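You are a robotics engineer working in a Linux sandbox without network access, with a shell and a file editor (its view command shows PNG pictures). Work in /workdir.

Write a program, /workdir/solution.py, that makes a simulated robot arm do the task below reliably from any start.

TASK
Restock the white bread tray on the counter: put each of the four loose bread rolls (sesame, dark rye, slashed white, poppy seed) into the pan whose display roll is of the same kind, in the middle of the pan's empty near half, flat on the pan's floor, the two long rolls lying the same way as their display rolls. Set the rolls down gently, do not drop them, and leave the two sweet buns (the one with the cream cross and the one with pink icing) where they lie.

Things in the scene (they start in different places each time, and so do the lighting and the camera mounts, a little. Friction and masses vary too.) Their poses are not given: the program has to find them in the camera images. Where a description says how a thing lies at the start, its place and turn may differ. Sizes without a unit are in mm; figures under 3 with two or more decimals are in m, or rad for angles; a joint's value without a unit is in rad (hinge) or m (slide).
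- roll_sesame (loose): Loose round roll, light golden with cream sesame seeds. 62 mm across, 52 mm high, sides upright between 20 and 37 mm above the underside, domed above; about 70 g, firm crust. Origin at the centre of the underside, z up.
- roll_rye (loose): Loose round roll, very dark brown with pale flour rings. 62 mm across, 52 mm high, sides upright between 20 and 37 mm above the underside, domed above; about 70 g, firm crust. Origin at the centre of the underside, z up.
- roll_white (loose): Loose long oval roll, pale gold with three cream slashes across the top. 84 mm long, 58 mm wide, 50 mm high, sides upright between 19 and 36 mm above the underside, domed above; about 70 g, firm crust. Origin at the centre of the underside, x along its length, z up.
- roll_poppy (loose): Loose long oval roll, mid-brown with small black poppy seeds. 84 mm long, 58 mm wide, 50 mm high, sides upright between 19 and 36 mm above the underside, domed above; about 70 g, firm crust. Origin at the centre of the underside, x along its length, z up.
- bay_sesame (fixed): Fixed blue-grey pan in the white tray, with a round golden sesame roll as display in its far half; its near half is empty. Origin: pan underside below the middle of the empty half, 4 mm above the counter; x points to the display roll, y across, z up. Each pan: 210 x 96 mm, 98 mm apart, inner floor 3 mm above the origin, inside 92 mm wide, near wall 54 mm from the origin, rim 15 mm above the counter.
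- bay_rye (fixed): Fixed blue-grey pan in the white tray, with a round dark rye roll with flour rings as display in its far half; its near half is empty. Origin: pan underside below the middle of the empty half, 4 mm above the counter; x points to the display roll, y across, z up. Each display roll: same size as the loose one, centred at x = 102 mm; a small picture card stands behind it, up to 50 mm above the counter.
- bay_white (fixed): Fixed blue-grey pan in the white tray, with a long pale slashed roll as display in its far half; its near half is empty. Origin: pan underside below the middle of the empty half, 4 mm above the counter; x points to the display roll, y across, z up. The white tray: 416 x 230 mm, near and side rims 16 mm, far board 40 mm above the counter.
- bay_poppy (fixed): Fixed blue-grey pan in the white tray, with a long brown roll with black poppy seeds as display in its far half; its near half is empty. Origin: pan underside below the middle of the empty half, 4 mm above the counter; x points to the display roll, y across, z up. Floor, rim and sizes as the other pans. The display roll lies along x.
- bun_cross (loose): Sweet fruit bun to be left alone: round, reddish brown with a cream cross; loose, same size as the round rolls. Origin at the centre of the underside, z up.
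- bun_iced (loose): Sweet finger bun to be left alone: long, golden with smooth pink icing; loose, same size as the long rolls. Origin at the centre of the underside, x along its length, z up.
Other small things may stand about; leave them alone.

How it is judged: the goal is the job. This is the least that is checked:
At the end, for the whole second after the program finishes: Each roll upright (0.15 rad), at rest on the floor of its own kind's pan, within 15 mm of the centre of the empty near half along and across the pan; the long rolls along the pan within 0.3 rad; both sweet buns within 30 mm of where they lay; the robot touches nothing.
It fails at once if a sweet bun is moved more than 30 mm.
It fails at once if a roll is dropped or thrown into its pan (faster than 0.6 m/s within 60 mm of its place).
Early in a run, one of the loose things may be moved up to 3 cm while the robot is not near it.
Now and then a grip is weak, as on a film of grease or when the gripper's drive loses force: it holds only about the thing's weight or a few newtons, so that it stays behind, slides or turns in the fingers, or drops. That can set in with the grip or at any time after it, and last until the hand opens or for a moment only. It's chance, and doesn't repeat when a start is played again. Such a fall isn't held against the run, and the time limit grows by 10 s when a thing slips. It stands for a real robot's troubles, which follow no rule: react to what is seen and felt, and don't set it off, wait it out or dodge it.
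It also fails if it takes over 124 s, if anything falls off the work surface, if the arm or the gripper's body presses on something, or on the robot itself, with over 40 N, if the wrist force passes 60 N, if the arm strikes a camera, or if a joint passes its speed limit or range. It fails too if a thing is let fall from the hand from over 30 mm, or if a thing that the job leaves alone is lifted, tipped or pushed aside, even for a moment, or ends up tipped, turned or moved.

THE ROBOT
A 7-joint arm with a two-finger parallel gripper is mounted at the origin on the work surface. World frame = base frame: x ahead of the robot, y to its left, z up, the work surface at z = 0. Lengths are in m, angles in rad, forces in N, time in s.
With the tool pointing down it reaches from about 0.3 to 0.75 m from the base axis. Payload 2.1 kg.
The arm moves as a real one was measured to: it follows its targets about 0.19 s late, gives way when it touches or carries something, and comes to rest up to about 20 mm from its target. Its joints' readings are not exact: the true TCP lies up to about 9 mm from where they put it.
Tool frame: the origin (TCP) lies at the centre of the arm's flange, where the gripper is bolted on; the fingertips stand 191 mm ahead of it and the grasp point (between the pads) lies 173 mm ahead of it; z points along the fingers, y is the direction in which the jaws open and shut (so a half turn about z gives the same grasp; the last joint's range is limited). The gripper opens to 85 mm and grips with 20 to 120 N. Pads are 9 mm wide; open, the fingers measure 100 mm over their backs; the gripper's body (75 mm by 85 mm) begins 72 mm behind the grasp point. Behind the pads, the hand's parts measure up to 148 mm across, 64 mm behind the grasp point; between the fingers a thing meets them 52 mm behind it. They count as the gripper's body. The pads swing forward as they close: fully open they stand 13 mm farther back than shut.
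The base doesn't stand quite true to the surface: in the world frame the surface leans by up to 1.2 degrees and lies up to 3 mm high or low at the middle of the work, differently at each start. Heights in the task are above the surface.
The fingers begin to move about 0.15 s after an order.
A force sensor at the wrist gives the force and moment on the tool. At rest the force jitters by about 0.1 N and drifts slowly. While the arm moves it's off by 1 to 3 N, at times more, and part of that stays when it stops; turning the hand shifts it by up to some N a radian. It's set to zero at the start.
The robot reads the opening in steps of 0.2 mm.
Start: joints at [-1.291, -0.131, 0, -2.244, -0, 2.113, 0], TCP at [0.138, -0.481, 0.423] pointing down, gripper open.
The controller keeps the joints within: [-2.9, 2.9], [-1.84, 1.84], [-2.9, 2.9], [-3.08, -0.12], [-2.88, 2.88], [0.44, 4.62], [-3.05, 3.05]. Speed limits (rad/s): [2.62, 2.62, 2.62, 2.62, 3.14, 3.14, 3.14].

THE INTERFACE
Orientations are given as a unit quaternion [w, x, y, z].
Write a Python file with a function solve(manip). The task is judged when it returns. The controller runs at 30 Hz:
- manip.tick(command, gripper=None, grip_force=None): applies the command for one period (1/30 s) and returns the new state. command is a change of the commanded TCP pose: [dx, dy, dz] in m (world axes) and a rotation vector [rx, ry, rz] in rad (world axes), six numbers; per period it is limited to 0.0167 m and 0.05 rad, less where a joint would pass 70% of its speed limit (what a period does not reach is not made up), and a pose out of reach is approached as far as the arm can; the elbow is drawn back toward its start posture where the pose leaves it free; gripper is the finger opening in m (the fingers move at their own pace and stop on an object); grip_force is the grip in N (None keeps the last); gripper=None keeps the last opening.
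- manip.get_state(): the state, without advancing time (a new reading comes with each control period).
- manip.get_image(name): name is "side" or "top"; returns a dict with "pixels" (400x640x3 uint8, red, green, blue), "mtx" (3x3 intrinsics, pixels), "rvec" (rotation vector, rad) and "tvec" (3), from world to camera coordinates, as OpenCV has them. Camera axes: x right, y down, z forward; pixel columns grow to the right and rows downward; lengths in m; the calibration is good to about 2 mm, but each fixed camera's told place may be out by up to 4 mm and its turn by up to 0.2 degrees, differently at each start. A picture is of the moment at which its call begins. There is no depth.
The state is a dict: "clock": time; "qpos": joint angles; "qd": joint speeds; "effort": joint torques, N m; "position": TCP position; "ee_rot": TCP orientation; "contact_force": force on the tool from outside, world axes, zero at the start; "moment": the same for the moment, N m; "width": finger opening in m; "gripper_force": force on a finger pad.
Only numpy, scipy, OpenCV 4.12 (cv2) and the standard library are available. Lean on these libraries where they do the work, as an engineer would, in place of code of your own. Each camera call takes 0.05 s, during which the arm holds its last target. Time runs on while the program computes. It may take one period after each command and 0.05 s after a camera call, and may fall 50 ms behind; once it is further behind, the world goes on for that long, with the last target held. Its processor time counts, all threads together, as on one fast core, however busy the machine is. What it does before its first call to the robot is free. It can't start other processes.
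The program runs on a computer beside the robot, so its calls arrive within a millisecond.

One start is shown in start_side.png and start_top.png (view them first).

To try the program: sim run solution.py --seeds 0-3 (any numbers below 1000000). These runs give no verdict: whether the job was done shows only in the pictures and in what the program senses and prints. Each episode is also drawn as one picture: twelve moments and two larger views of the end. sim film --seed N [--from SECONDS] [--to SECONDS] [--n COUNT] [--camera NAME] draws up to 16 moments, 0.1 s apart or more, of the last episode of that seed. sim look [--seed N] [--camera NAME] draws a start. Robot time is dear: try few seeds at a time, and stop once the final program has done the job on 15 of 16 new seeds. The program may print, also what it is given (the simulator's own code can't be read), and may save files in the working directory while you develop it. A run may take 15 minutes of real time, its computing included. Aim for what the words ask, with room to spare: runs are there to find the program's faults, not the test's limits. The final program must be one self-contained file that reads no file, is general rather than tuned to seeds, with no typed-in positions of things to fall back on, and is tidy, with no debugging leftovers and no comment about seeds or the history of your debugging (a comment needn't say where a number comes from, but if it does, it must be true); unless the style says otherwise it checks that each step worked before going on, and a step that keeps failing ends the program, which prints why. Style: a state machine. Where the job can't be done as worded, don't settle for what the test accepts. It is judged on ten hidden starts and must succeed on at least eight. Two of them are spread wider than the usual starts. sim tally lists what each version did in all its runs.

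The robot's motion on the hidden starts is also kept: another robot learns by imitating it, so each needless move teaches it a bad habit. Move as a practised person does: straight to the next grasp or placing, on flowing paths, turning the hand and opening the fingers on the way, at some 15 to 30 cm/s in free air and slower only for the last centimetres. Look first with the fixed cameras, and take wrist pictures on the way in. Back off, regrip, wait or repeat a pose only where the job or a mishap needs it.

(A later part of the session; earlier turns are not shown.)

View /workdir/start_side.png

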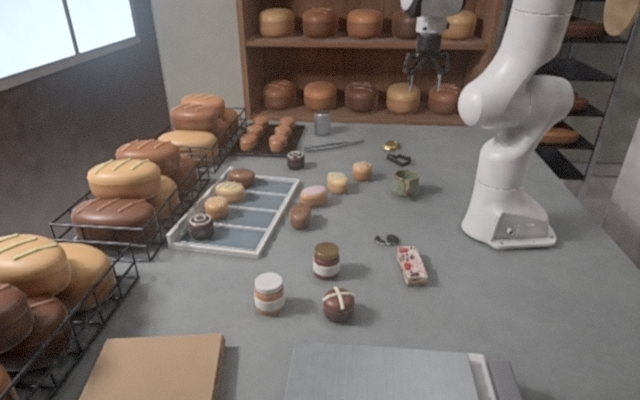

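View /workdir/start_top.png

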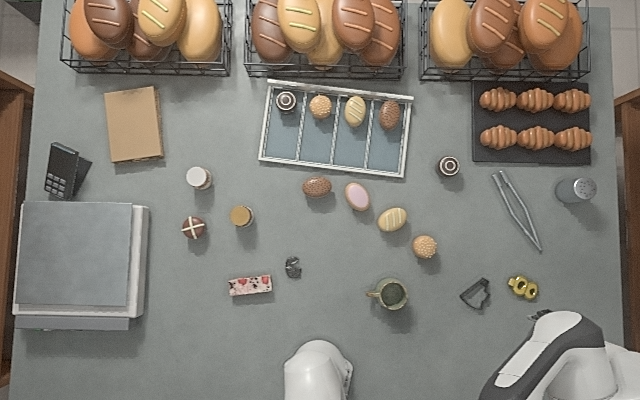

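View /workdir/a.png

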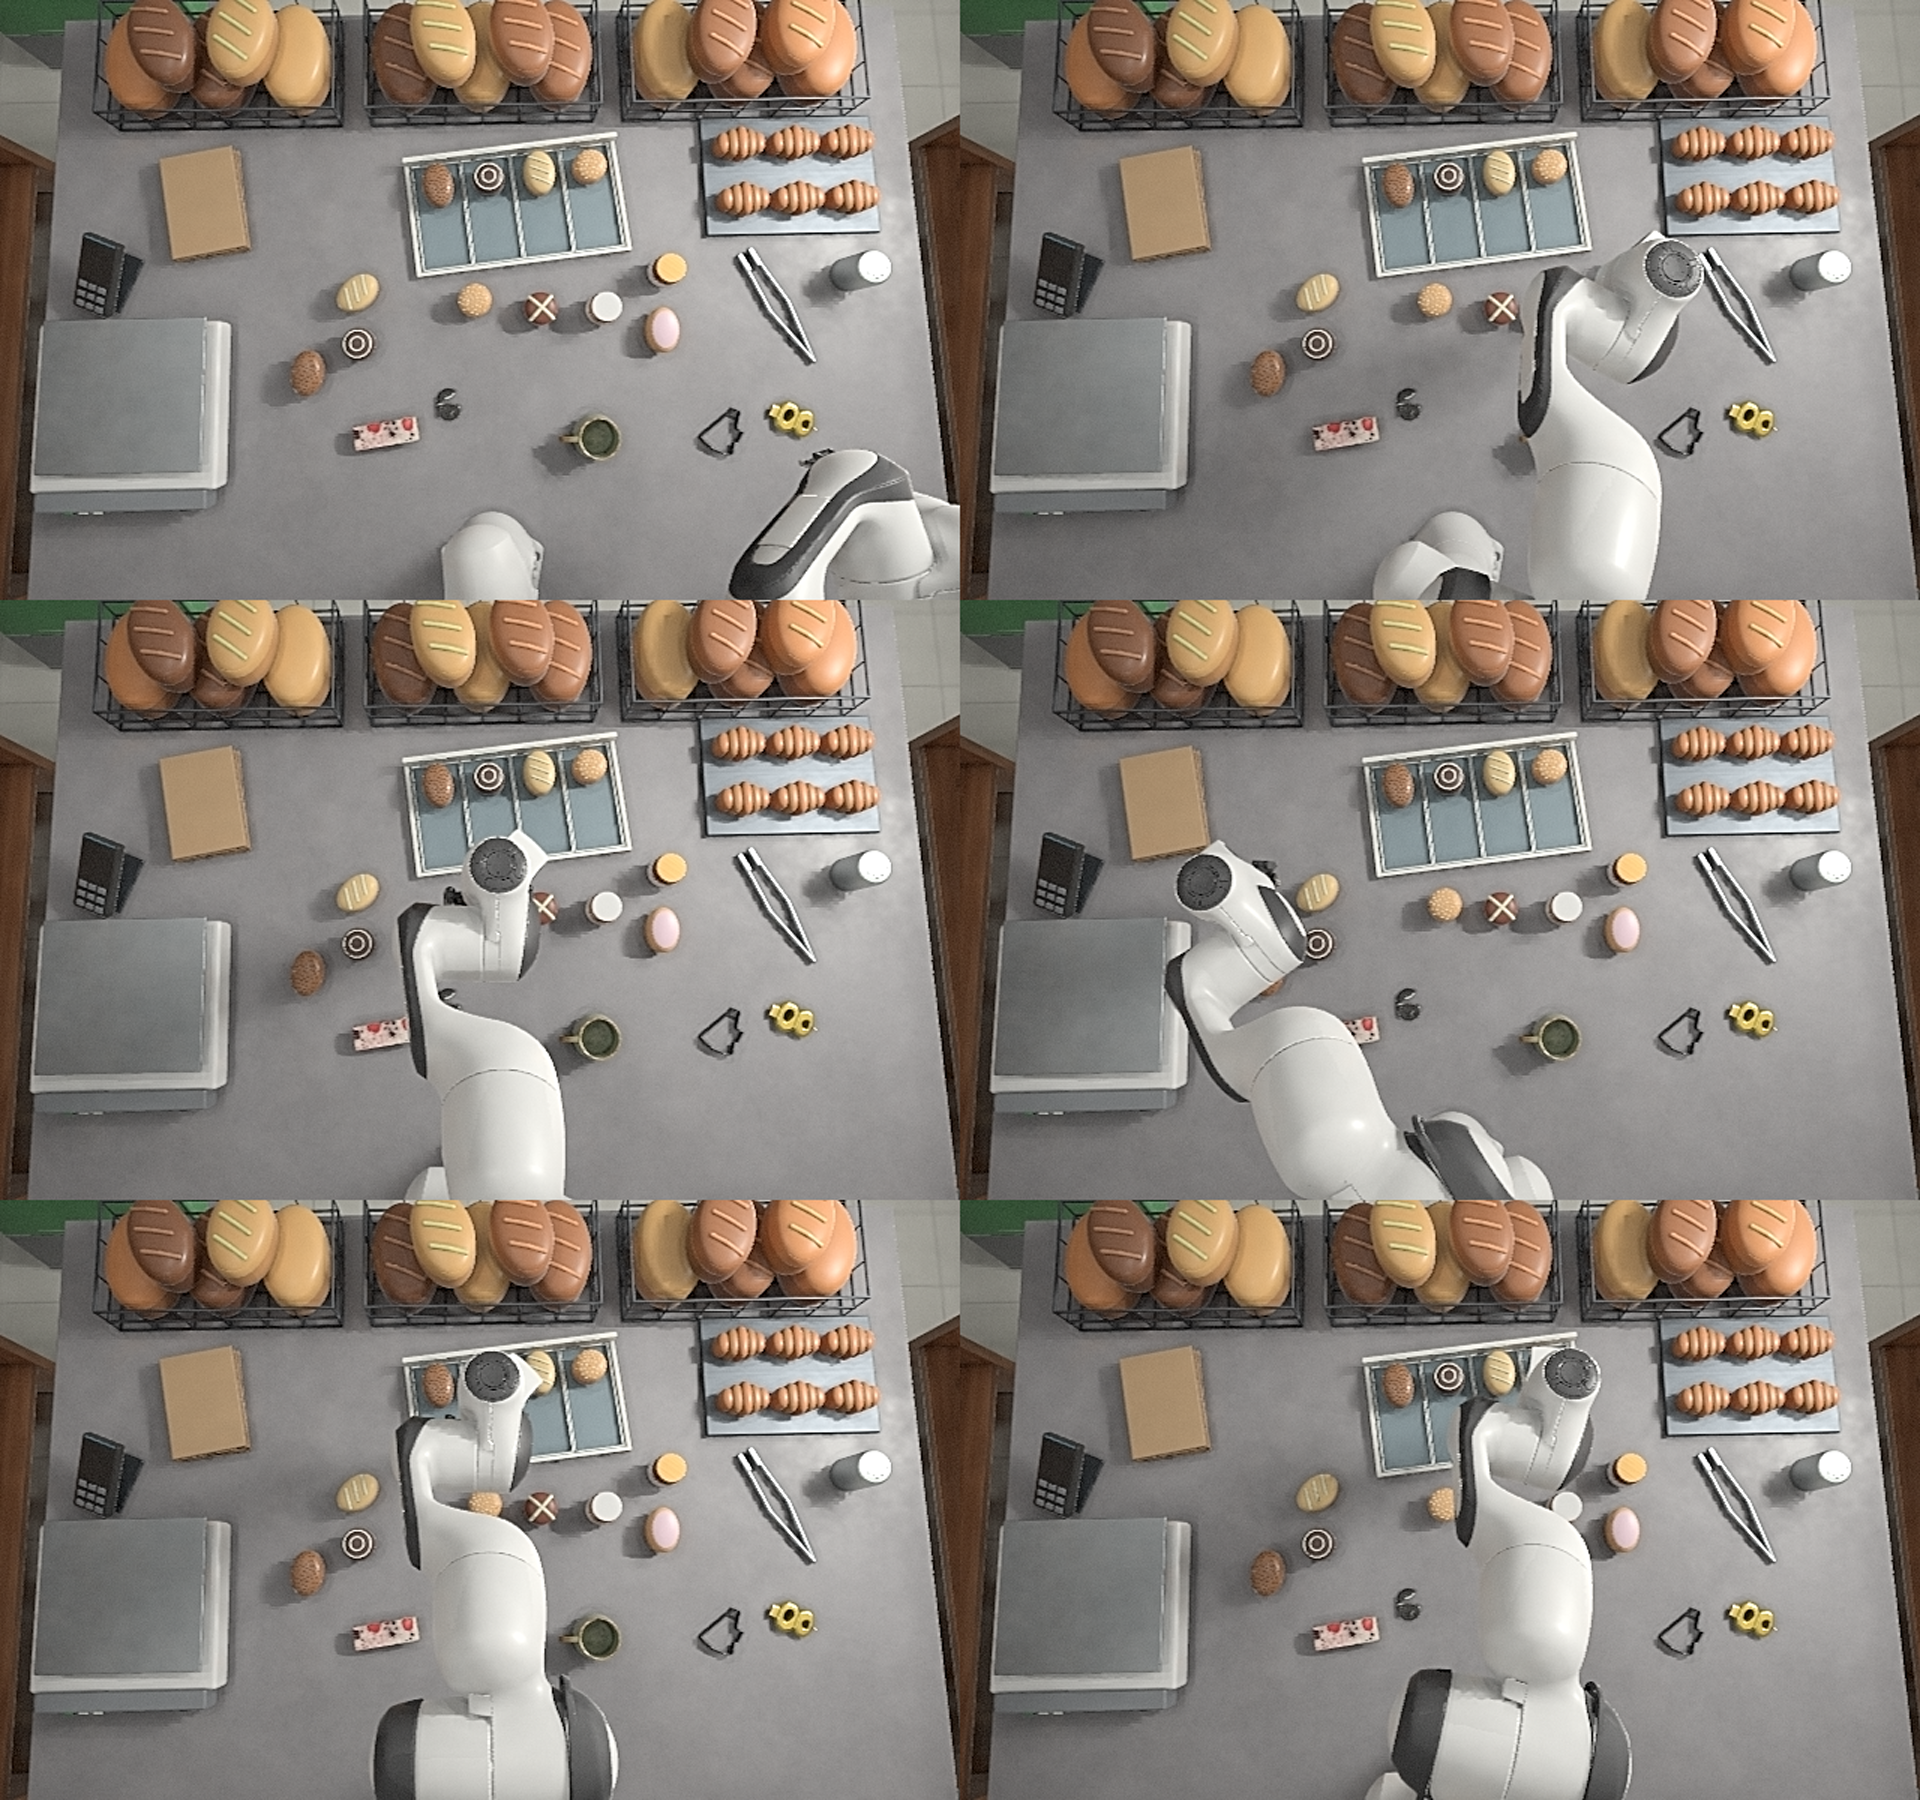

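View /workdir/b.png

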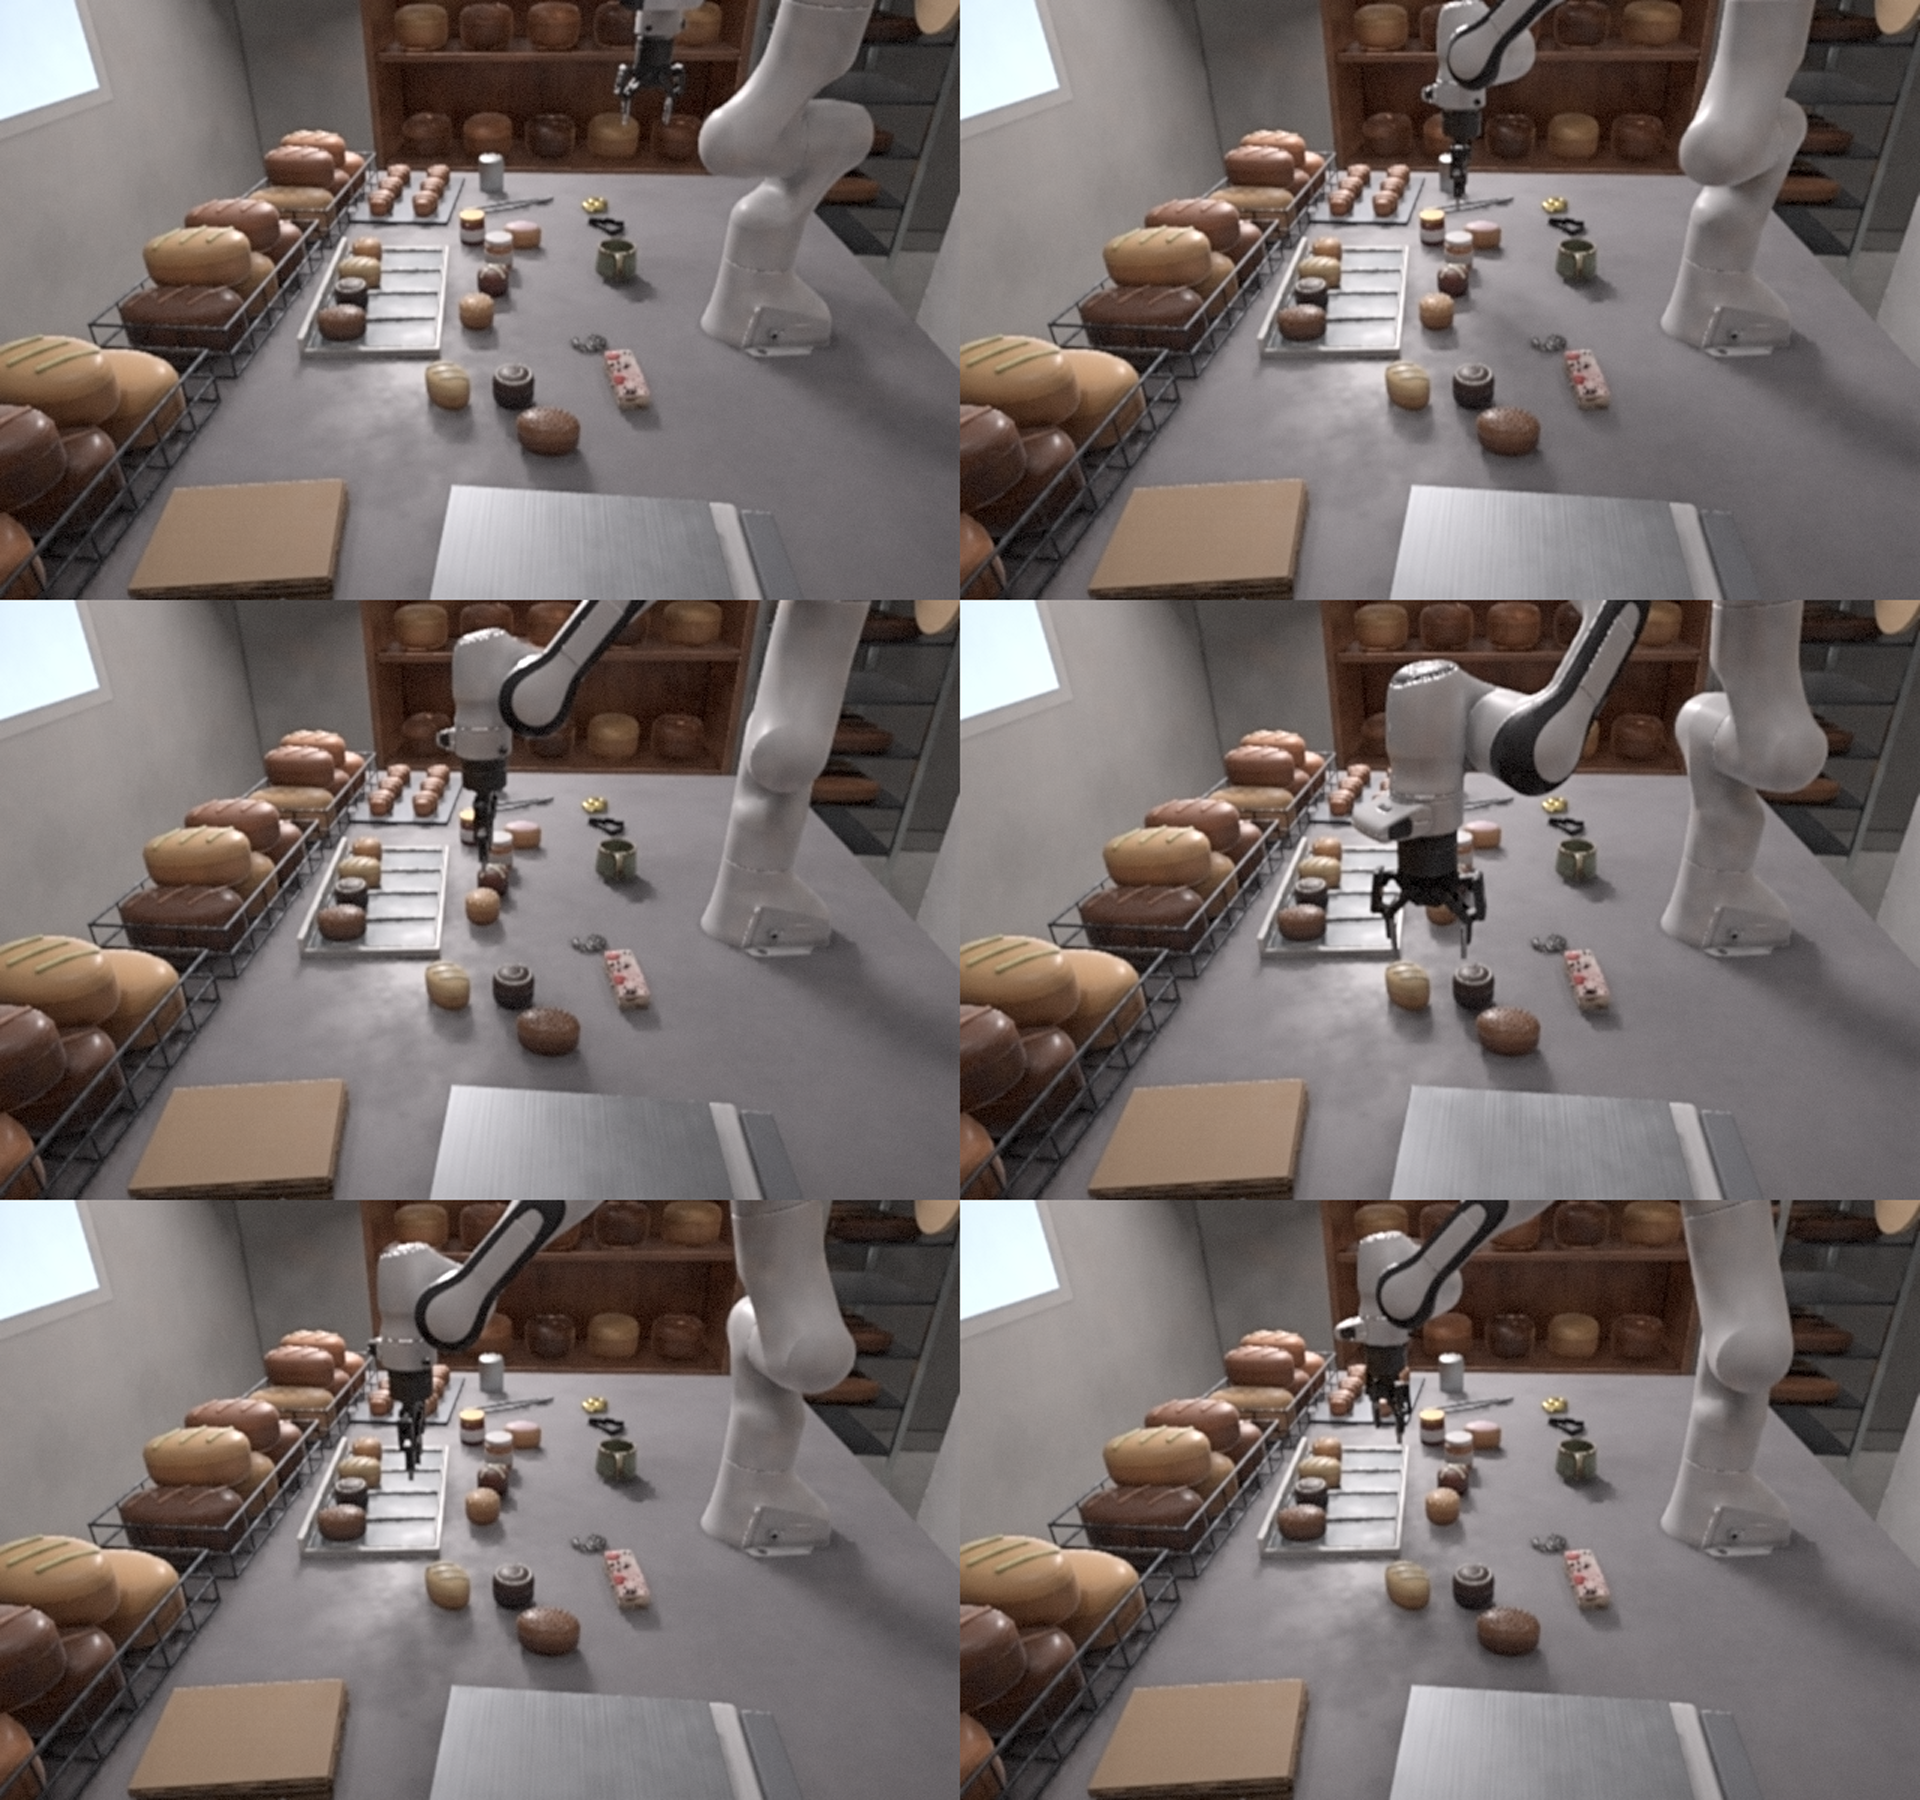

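```bash
cd /workdir; cat > kin.py <<'E'
import numpy as np,cv2
DH=[(0,.333,0),(0,0,-np.pi/2),(0,.316,np.pi/2),(.0825,0,np.pi/2),(-.0825,.384,-np.pi/2),(0,0,np.pi/2),(.088,.107,np.pi/2)]
def fk(q):
    T=np.eye(4);o=[]
    for (a,d,al),t in zip(DH,q):
        c,s,ca,sa=np.cos(t),np.sin(t),np.cos(al),np.sin(al)
        T=T@np.array([[c,-s,0,a],[s*ca,c*ca,-sa,-d*sa],[s*sa,c*sa,ca,d*ca],[0,0,0,1]]);o.append(T)
    return o
def proj(im,P): return cv2.projectPoints(np.asarray(P,float).reshape(-1,3),im['rvec'],im['tvec'],im['mtx'],None)[0][:,0]
E
python3 - <<'E'
import pickle,cv2,numpy as np
from kin import *
from scipy.spatial.transform import Rotation as Ro
np.set_printoptions(precision=4,suppress=True,linewidth=200)
log,ims=pickle.load(open('data/probe.pkl','rb'))
A=[];B=[]
for s,t,sd in [ims[i] for i in (1,2,6,7,8)]:
    T=fk(s['qpos'])[-1];print(T[:3,3]-s['position'],(Ro.from_matrix(T[:3,:3]).inv()*Ro.from_quat(s['ee_rot'],scalar_first=True)).as_rotvec(),s['qpos'])
    c=proj(t,(T@[0,0,-.19,1])[:3])[0]
    M=np.array([[8,0,192-8*c[0]],[0,8,192-8*c[1]]]);a=cv2.warpAffine(t['pixels'][:,:,::-1],M,(384,384),flags=cv2.INTER_CUBIC)
    for z in (-.18,-.19,-.2): 
        p=M@[*proj(t,(T@[0,0,z,1])[:3])[0],1];cv2.circle(a,tuple(int(x) for x in p),2,(0,0,255),-1)
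    A.append(a)
    c=proj(sd,(T@[0,0,.09,1])[:3])[0]
    M=np.array([[4,0,192-4*c[0]],[0,4,260-4*c[1]]]);a=cv2.warpAffine(cv2.convertScaleAbs(sd['pixels'][:,:,::-1],alpha=1.6),M,(384,520),flags=cv2.INTER_CUBIC)
    w=s['width']/2
    for P in [(0,0,0),(0,w,.178),(0,-w,.178),(0,.074,.109),(0,-.074,.109),(0,0,.101)]:
        p=M@[*proj(sd,(T@[*P,1])[:3])[0],1];cv2.circle(a,tuple(int(x) for x in p),2,(0,255,0),-1)
    B.append(a)
cv2.imwrite('a.png',np.vstack([np.hstack(A),np.hstack(B)]))
# rectified chroma
O=[]
for k in (1,6,20):
  t=pickle.load(open(f'data/s{k}.pkl','rb'))['top']
  X,Y=np.meshgrid(np.arange(.8,.2,-.002),np.arange(.48,-.48,-.002),indexing='ij')
  uv=proj(t,np.c_[X.ravel(),Y.ravel(),0*X.ravel()+.03]).reshape(*X.shape,2).astype('f4')
  r=cv2.remap(t['pixels'],uv,None,cv2.INTER_LINEAR).astype('f4')
  L=np.log(cv2.GaussianBlur(r,(0,0),1)+10);L-=np.median(L.reshape(-1,3),0)
  g=lambda x:cv2.cvtColor(np.clip(x,0,255).astype('u1'),cv2.COLOR_GRAY2BGR)
  O.append(np.hstack([r[:,:,::-1].astype('u1'),g(100+300*(L[...,0]-L[...,2])),g(100+400*(L[...,0]-L[...,1])),g(128+150*L.mean(2))]))
cv2.imwrite('b.png',np.vstack(O))
E
```

View /workdir/a.png

View /workdir/b.png

```text
[ 0. -0.  0.] [0. 0. 0.] [-0.7104  0.0414  0.2047 -2.3322 -0.0006  2.361  -0.4814]
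[ 0. -0.  0.] [0. 0. 0.] [-0.2569 -0.0594  0.2537 -2.5237  0.0333  2.4455 -0.0498]
[-0. -0.  0.] [0. 0. 0.] [ 0.3861  0.1498  0.2036 -2.2634 -0.0401  2.4233 -0.9311]
[-0.  0.  0.] [ 0. -0.  0.] [ 0.1545  0.2839 -0.1572 -2.1291  0.0619  2.4233 -0.0626]
[-0. -0.  0.] [0. 0. 0.] [-0.1778  0.3287 -0.0739 -2.0562  0.0411  2.3973 -0.9547]
```

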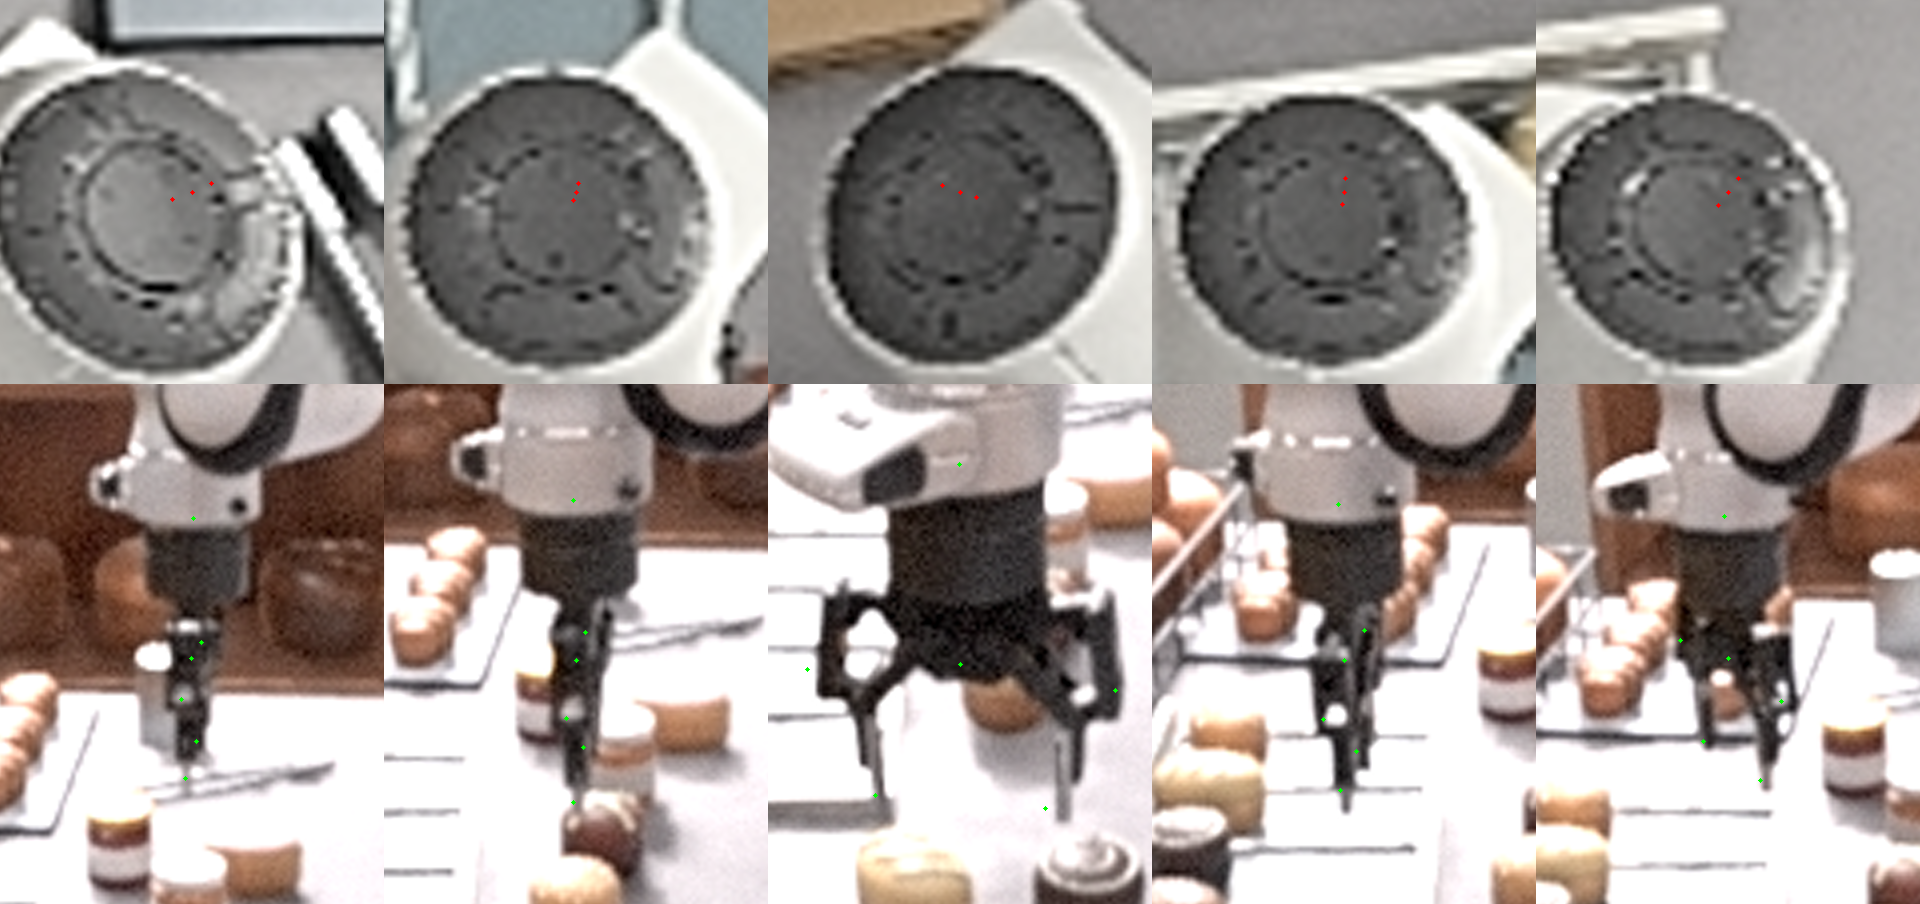

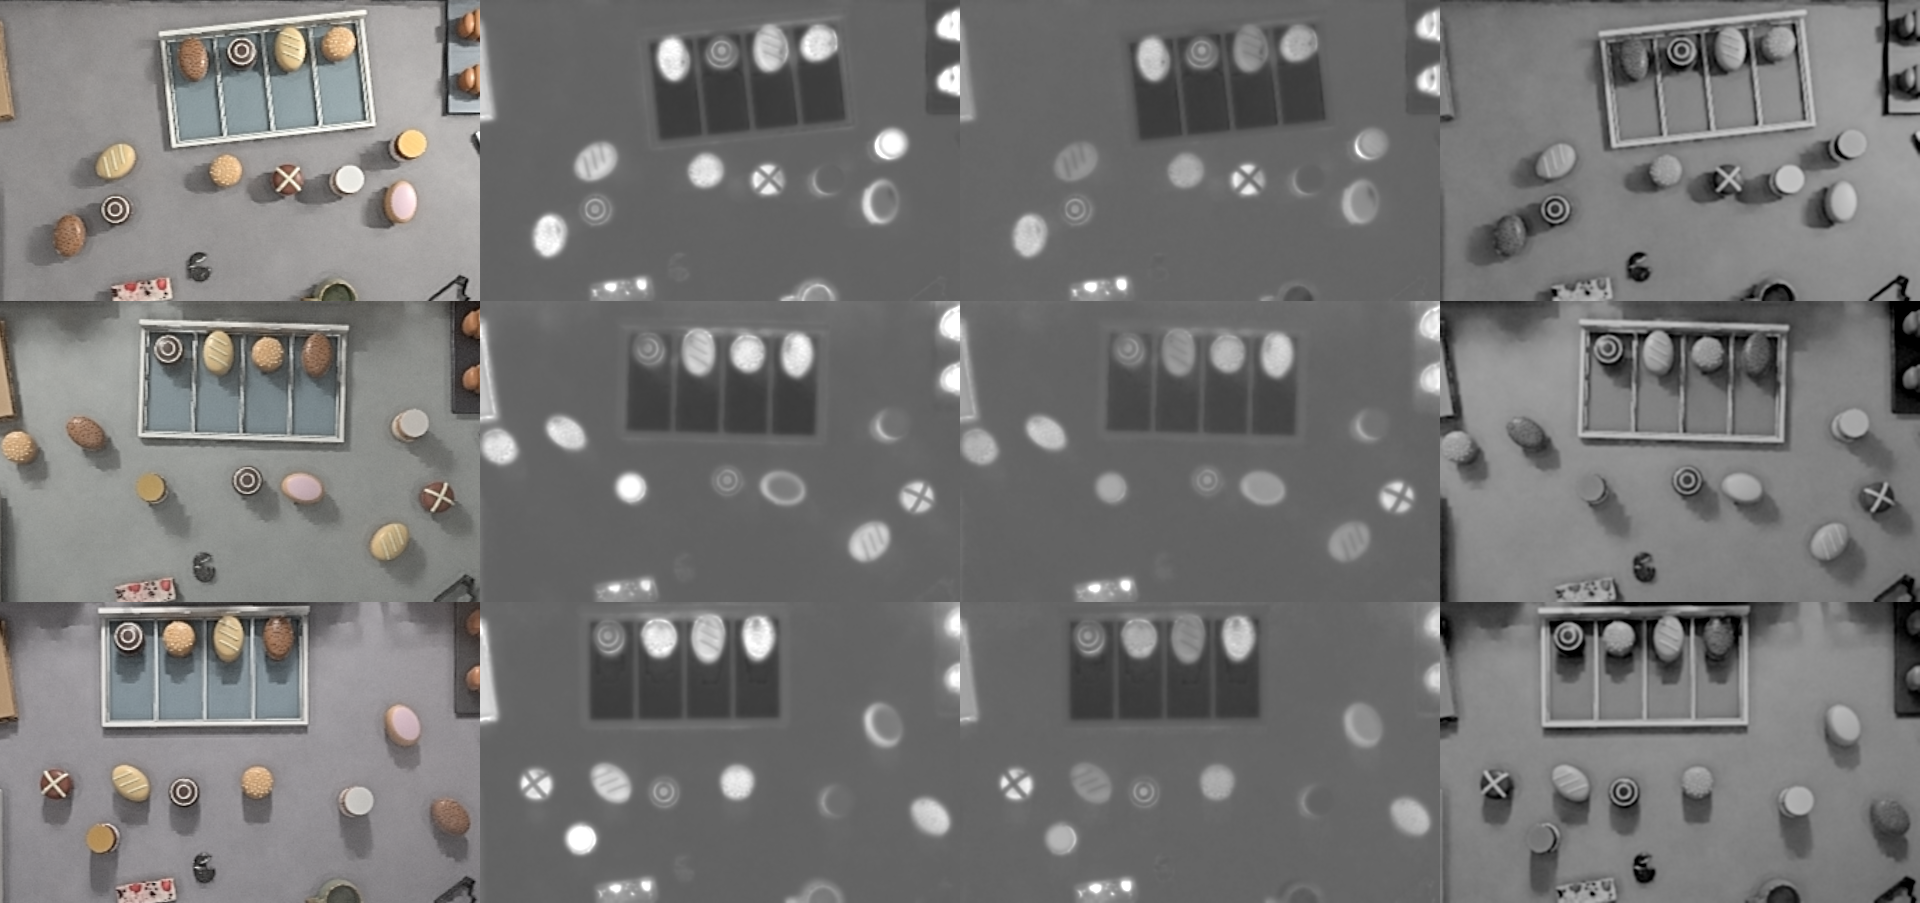

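```bash
cd /workdir; python3 - <<'E'
import pickle,cv2,numpy as np
from kin import *
from scipy.optimize import least_squares
np.set_printoptions(precision=3,suppress=True,linewidth=200)
d=pickle.load(open('data/s1.pkl','rb'));t,sd=d['top'],d['side']
def tri(a,b):
    r=least_squares(lambda P:np.r_[proj(t,P)[0]-a,proj(sd,P)[0]-b],[.5,0,0]);return r.x,r.fun
T=lambda u,v:np.array([170+(u-2)/5,70+(v-2)/5]);S=lambda u,v:np.array([150+(u-2)/5,130+(v-2)/5])
print('honey',tri(T(1388,541),S(825,65)));print('white',tri(T(1173,671),S(912,137)))
print('rye ring',tri(T(342,796),S(962,595)));print('cross',tri(T(955,675),S(895,238)))
print('corner',tri(T(543,572),S(716,522)),tri(T(1255,482),S(745,172)))
c=tri(T(342,796),S(962,595))[0]
g=t['pixels'].mean(2).astype('f4');a=np.linspace(0,6.28,40)
for r in np.arange(0,.04,.0015):
    uv=proj(t,c+np.c_[r*np.cos(a),r*np.sin(a),0*a]).astype('f4');print(round(r*1000,1),int(cv2.remap(g,uv[None],None,cv2.INTER_CUBIC).mean()),end=' | ')
O=[]
for k in (0,3,9,10,13,21):
    s=pickle.load(open(f'data/s{k}.pkl','rb'))['side']
    O.append(cv2.resize(s['pixels'][150:330,210:430,::-1],None,fx=3,fy=3,interpolation=cv2.INTER_CUBIC))
cv2.imwrite('a.png',np.vstack([np.hstack(O[:3]),np.hstack(O[3:])]))
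E
```

View /workdir/a.png

```text
honey (array([ 0.509, -0.332,  0.067]), array([-0.001, -0.006,  0.007,  0.001]))
white (array([ 0.44, -0.21,  0.07]), array([-0.024, -0.417,  0.463,  0.048]))
rye ring (array([0.383, 0.245, 0.051]), array([-0.022, -0.652,  0.508,  0.04 ]))
cross (array([ 0.441, -0.093,  0.057]), array([-0.015, -0.253,  0.259,  0.027]))
corner (array([0.509, 0.137, 0.011]), array([-0.002, -0.018,  0.015,  0.002])) (array([ 0.553, -0.274,  0.013]), array([-0.033, -0.316,  0.353,  0.052]))
0.0 100 | 1.5 96 | 3.0 90 | 4.5 80 | 6.0 72 | 7.5 81 | 9.0 119 | 10.5 173 | 12.0 205 | 13.5 186 | 15.0 129 | 16.5 80 | 18.0 53 | 19.5 52 | 21.0 96 | 22.5 163 | 24.0 194 | 25.5 178 | 27.0 135 | 28.5 92 | 30.0 81 | 31.5 96 | 33.0 111 | 34.5 116 | 36.0 118 | 37.5 119 | 39.0 121 |
```

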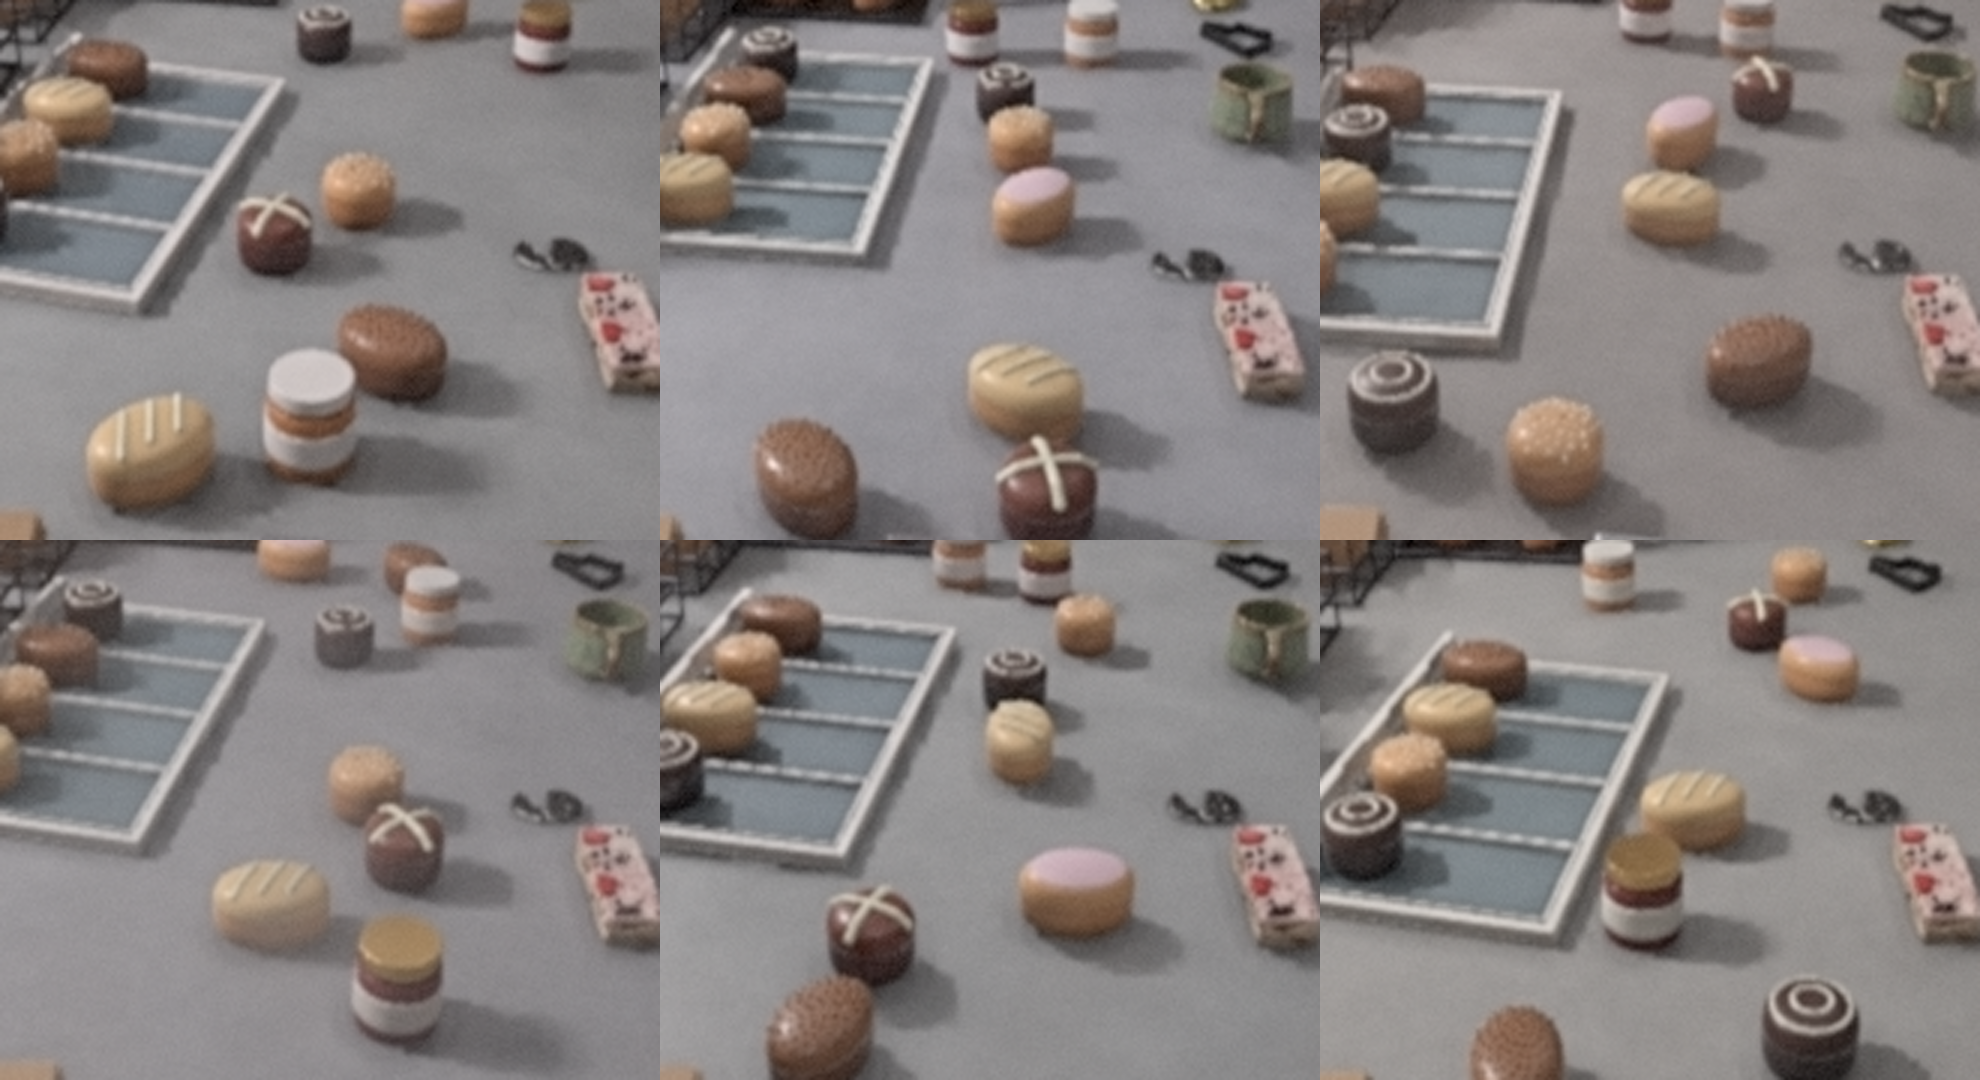

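```bash
cd /workdir; cat > vis.py <<'E'
import cv2
import numpy as np
from scipy.optimize import minimize
from scipy.spatial.transform import Rotation

ROUND, LONG = (0.031, 0.031, 0.052), (0.042, 0.029, 0.050)
PROFILE = [(0, .76), (.12, .9), (.38, 1), (.71, 1), (.84, .87), (.94, .58), (1, .15)]
CELL = 0.0025
GRID_ORIGIN = np.array([0.15, -0.65])
GRID_SIZE = (300, 520)

def turn(yaw):
    c, s = np.cos(yaw), np.sin(yaw)
    return np.array([[c, -s, 0], [s, c, 0], [0, 0, 1]])

def circle(n):
    a = np.linspace(0, 2 * np.pi, n, endpoint=False)
    return np.c_[np.cos(a), np.sin(a)]

def roll_mesh(size):
    return np.vstack([np.c_[circle(32) * size[:2] * s, np.full(32, h * size[2])] for h, s in PROFILE])

def sample(image, pixels):
    uv = np.asarray(pixels, np.float32)
    return cv2.remap(image, uv.reshape(-1, uv.shape[-2], 2), None, cv2.INTER_LINEAR,
                     borderMode=cv2.BORDER_REPLICATE).reshape(uv.shape[:-1])

def cell_xy(col, row):
    return GRID_ORIGIN + CELL * np.stack([row, col], -1)

class View:
    def __init__(self, shot):
        self.mtx = np.asarray(shot["mtx"])
        self.rot = cv2.Rodrigues(np.asarray(shot["rvec"], float))[0]
        self.shift = np.ravel(shot["tvec"])
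        r, g, b = cv2.split(cv2.log(cv2.GaussianBlur(shot["pixels"].astype(np.float32), (3, 3), 0.6) + 10))
        spots = self.project(np.mgrid[0.25:0.65:20j, -0.45:0.45:40j, 0:0:1j].reshape(3, -1).T)
        self.warm, self.red, self.light = (m - np.median(sample(m, spots)) for m in (r - b, r - g, (r + g + b) / 3))

    def project(self, points):
        p = (points @ self.rot.T + self.shift) @ self.mtx.T
        return p[..., :2] / p[..., 2:]

    def plan(self, image, z):
        to_world = np.array([[0, CELL, GRID_ORIGIN[0]], [CELL, 0, GRID_ORIGIN[1]], [0, 0, z]])
        h = self.mtx @ (self.rot @ to_world + np.outer(self.shift, [0, 0, 1]))
        return cv2.warpPerspective(image, h, GRID_SIZE[::-1], flags=cv2.INTER_LINEAR | cv2.WARP_INVERSE_MAP)

    def fit_outline(self, image, shape, guess, reach=6.0, contrast=0.05):
        """shape(params)->points"""
        x = np.array(guess, float)
        normals = circle(36)
        for span in (reach, reach / 2, 2.0):
            px = self.project(shape(x))
            rim = np.argmax(px @ normals.T, axis=0)
            slope = np.stack([np.sum((self.project(shape(x + 1e-4 * d)[rim]) - px[rim]) * normals, 1) / 1e-4
                              for d in np.eye(len(x))], 1)
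            steps = np.arange(-span - 1, span + 1.01, 0.25)
            cut = sample(image, px[rim, None] + steps[:, None] * normals[:, None])
            fall = cut[:, :-8] - cut[:, 8:]
            peak = fall.max(1)
            w = np.maximum(fall - 0.75 * peak[:, None], 0) + 1e-9
            offset = w @ steps[4:-4] / w.sum(1)
            seen = peak > contrast
            miss = offset / span
            for _ in range(4):
                weight = seen / np.sqrt(1 + (miss / 0.7) ** 2)
                step = np.linalg.solve((slope.T * weight**2) @ slope + np.eye(len(x)), (slope.T * weight**2) @ offset)
                miss = offset - slope @ step
            x += step
        self.dbg=miss
        return x, np.mean(seen & (np.abs(miss) < 0.7))

def peaks(score, floor):
    rows, cols = np.nonzero((score >= cv2.dilate(score, np.ones((17, 17)))) & (score > floor))
    return cell_xy(cols, rows), score[rows, cols]

RADIUS = CELL * np.hypot(*np.mgrid[-21:22, -21:22])
MESH = {ROUND: roll_mesh(ROUND), LONG: roll_mesh(LONG)}

def find_rye(view):
    r = RADIUS[10:-10, 10:-10]
    rings = sum(np.exp(-((r - k) / 0.003) ** 2) for k in (0.012, 0.024)).astype(np.float32)
    score = np.pad(cv2.matchTemplate(view.plan(view.light, 0.05), rings, cv2.TM_CCOEFF_NORMED), 11)
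    return peaks(score, 0.3)

def find_warm(view):
    crust = np.clip(view.warm / 0.3, 0, 1)
    plan = view.plan(crust, 0.027)
    inner, outer = RADIUS < 0.031, (RADIUS > 0.044) & (RADIUS < 0.052)
    score = cv2.filter2D(plan, -1, inner / inner.sum() - outer / outer.sum())
    out = []
    edge = np.clip(view.warm, 0, 0.45)
    for xy, sc in zip(*peaks(score, 0.35)):
        around = circle(24)
        a = np.arctan2(around[:, 1], around[:, 0])
        v = sample(crust, view.project(np.c_[xy + 0.036 * around, np.full(24, 0.027)]))
        yaw = np.angle(v @ np.exp(2j * a)) / 2
        res = []
        for size in (ROUND, LONG):
            m = MESH[size]
            if size is LONG:
                x, q = view.fit_outline(edge, lambda x: m @ turn(x[2]).T + [x[0], x[1], 0], [*xy, yaw], 4)
            else:
                x, q = view.fit_outline(edge, lambda x: m + [x[0], x[1], 0], xy, 4)
            res.append((x, q, np.median(view.dbg)))
        x = res[int(res[1][1] > res[0][1])][0]
        top = view.project(np.vstack([np.c_[x[:2] + r * circle(int(r*2000)), np.full(int(r*2000), 0.048)] for r in (0.005, 0.01, 0.015, 0.02)]))
        f = [sample(m, top) for m in (view.warm, view.red, view.light)]
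        out.append((x, res[0][1], res[1][1], sc, res[int(res[1][1] > res[0][1])][2], np.array([f[0].mean(), f[1].mean(), f[2].mean(), f[2].std()])))
    return out
E
python3 - <<'E'
import pickle,time
from vis import *
from scipy.cluster.vq import kmeans2
np.set_printoptions(precision=2,suppress=True,linewidth=200)
A=[];C=[]
for k in range(24):
    sh=pickle.load(open(f'data/s{k}.pkl','rb'))['top']
    t=time.time();v=View(sh);t1=time.time();o=find_warm(v);t2=time.time();r=find_rye(v)
    print(k,len(o),'%.3f %.3f %.3f'%(t1-t,t2-t1,time.time()-t2),np.sort(r[1])[::-1][:4])
    for x in o:
        if max(x[1],x[2])>.45:
            A.append(np.r_[x[1:5],x[5],x[0][:2]]);p=v.project(np.r_[x[0][:2],.03]);C.append(cv2.getRectSubPix(sh['pixels'],(40,40),tuple(p)))
A=np.array(A);F=np.c_[A[:,4:8]*[1,2,1,3],(A[:,0]>A[:,1])*.3]
from scipy.cluster.hierarchy import fclusterdata
lab=fclusterdata(F,11,'maxclust',method='ward');rows=[]
for l in np.unique(lab):
    a=A[lab==l];print(l,len(a),'\n ',a.mean(0),'\n ',a.min(0),'\n ',a.max(0))
    c=[C[i] for i in np.nonzero(lab==l)[0]][:48];rows.append(np.hstack(c+[np.zeros_like(c[0])]*(48-len(c))))
cv2.imwrite('a.png',np.vstack(rows)[:,:,::-1])
E
```

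View /workdir/a.png

```text
0 38 0.028 0.196 0.007 [0.7  0.67 0.5  0.41]
1 33 0.007 0.157 0.006 [0.78 0.73 0.51 0.44]
2 38 0.007 0.198 0.008 [0.7  0.69 0.53 0.44]
3 39 0.012 0.219 0.006 [0.77 0.6  0.48 0.45]
4 36 0.014 0.216 0.006 [0.74 0.62 0.49 0.41]
5 39 0.015 0.281 0.010 [0.76 0.64 0.46 0.43]
6 21 0.020 0.216 0.011 [0.77 0.6  0.5  0.46]
7 39 0.018 0.346 0.009 [0.78 0.62 0.51 0.43]
8 37 0.010 0.275 0.009 [0.81 0.63 0.51 0.45]
9 35 0.008 0.299 0.009 [0.76 0.71 0.5  0.46]
10 28 0.008 0.210 0.015 [0.76 0.64 0.49 0.44]
11 35 0.021 0.345 0.012 [0.76 0.7  0.49 0.45]
12 37 0.014 0.359 0.012 [0.7  0.54 0.51 0.45]
13 25 0.018 0.261 0.011 [0.75 0.62 0.45 0.45]
14 26 0.013 0.275 0.014 [0.78 0.64 0.51 0.44]
15 21 0.018 0.201 0.009 [0.84 0.61 0.52 0.46]
16 31 0.013 0.243 0.005 [0.73 0.64 0.48 0.46]
17 23 0.005 0.118 0.006 [0.79 0.7  0.49 0.45]
18 37 0.007 0.188 0.007 [0.7  0.69 0.51 0.44]
19 27 0.007 0.241 0.011 [0.77 0.69 0.51 0.44]
20 33 0.012 0.309 0.015 [0.75 0.72 0.53 0.45]
21 24 0.024 0.247 0.011 [0.74 0.69 0.48 0.47]
22 33 0.015 0.325 0.011 [0.72 0.71 0.51 0.44]
23 36 0.012 0.305 0.008 [0.72 0.69 0.5  0.45]
1 7 
  [ 0.39  0.55  0.89 -0.5   0.73  0.15 -0.38  0.59  0.23 -0.56] 
  [ 0.22  0.47  0.86 -0.61  0.7   0.12 -0.47  0.54  0.22 -0.56] 
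  [ 0.56  0.61  0.9  -0.41  0.77  0.16 -0.32  0.64  0.23 -0.55]
2 15 
  [ 0.39  0.56  0.89 -0.3   0.7   0.13 -0.41  0.46  0.23 -0.56] 
  [ 0.25  0.39  0.87 -0.82  0.63  0.11 -0.52  0.39  0.22 -0.57] 
  [ 0.56  0.78  0.91  0.44  0.76  0.15 -0.3   0.51  0.23 -0.55]
3 13 
  [ 0.62  0.4   0.44  0.41  0.15 -0.03 -0.72  0.13  0.2  -0.2 ] 
  [ 0.53  0.22  0.37  0.17  0.12 -0.06 -0.8   0.08  0.2  -0.21] 
  [ 0.72  0.5   0.5   0.68  0.17 -0.01 -0.58  0.15  0.21 -0.2 ]
4 25 
  [ 0.65  0.38  0.81 -0.42  0.33  0.18 -0.18  0.32  0.41 -0.01] 
  [ 0.5   0.17  0.75 -0.69  0.25  0.11 -0.38  0.27  0.23 -0.56] 
  [ 0.89  0.58  0.9   0.34  0.6   0.22 -0.05  0.35  0.59  0.4 ]
5 25 
  [ 0.6   0.37  0.42 -0.26  0.15  0.09 -0.24  0.28  0.57  0.01] 
  [ 0.47  0.28  0.36 -0.67  0.11  0.05 -0.41  0.23  0.32 -0.33] 
  [ 0.92  0.44  0.51 -0.01  0.18  0.13 -0.06  0.33  0.75  0.3 ]
6 56 
  [ 0.34  0.76  0.85 -0.14  0.45  0.24 -0.2   0.11  0.6   0.01] 
  [ 0.17  0.47  0.38 -0.67  0.35  0.13 -0.33  0.03  0.33 -0.42] 
  [0.56 1.   0.95 0.83 0.6  0.3  0.01 0.19 0.89 0.51]
7 11 
  [ 0.46  0.5   0.59  0.13  0.63  0.34 -0.53  0.14  0.78 -0.37] 
  [ 0.28  0.44  0.39  0.06  0.48  0.29 -0.64  0.11  0.75 -0.49] 
  [ 0.53  0.58  0.68  0.25  0.7   0.36 -0.4   0.2   0.9   0.16]
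8 41 
  [ 0.43  0.53  0.68  0.27  0.59  0.31 -0.13  0.17  0.68 -0.48] 
  [ 0.22  0.42  0.41 -0.34  0.24  0.21 -0.31  0.11  0.22 -0.6 ] 
  [0.53 0.69 0.8  0.72 0.68 0.35 0.05 0.23 0.76 0.21]
9 35 
  [ 0.45  0.58  0.67  0.46  0.25  0.12  0.2   0.06  0.53 -0.04] 
  [ 0.17  0.47  0.36 -0.36  0.06  0.09  0.09  0.02  0.29 -0.39] 
  [0.58 0.72 0.87 0.77 0.44 0.2  0.32 0.09 0.72 0.41]
10 26 
  [0.56 0.4  0.76 0.38 0.3  0.11 0.18 0.07 0.53 0.05] 
  [ 0.47  0.17  0.37  0.    0.1   0.08  0.08  0.03  0.31 -0.33] 
  [0.69 0.56 0.88 0.73 0.37 0.15 0.34 0.1  0.74 0.38]
11 48 
  [0.7  0.35 0.95 0.05 0.48 0.18 0.07 0.04 0.47 0.01] 
  [ 0.47  0.14  0.9  -0.66  0.35  0.14 -0.15  0.02  0.27 -0.44] 
  [1.   0.58 0.97 0.8  0.63 0.22 0.27 0.08 0.74 0.44]
```

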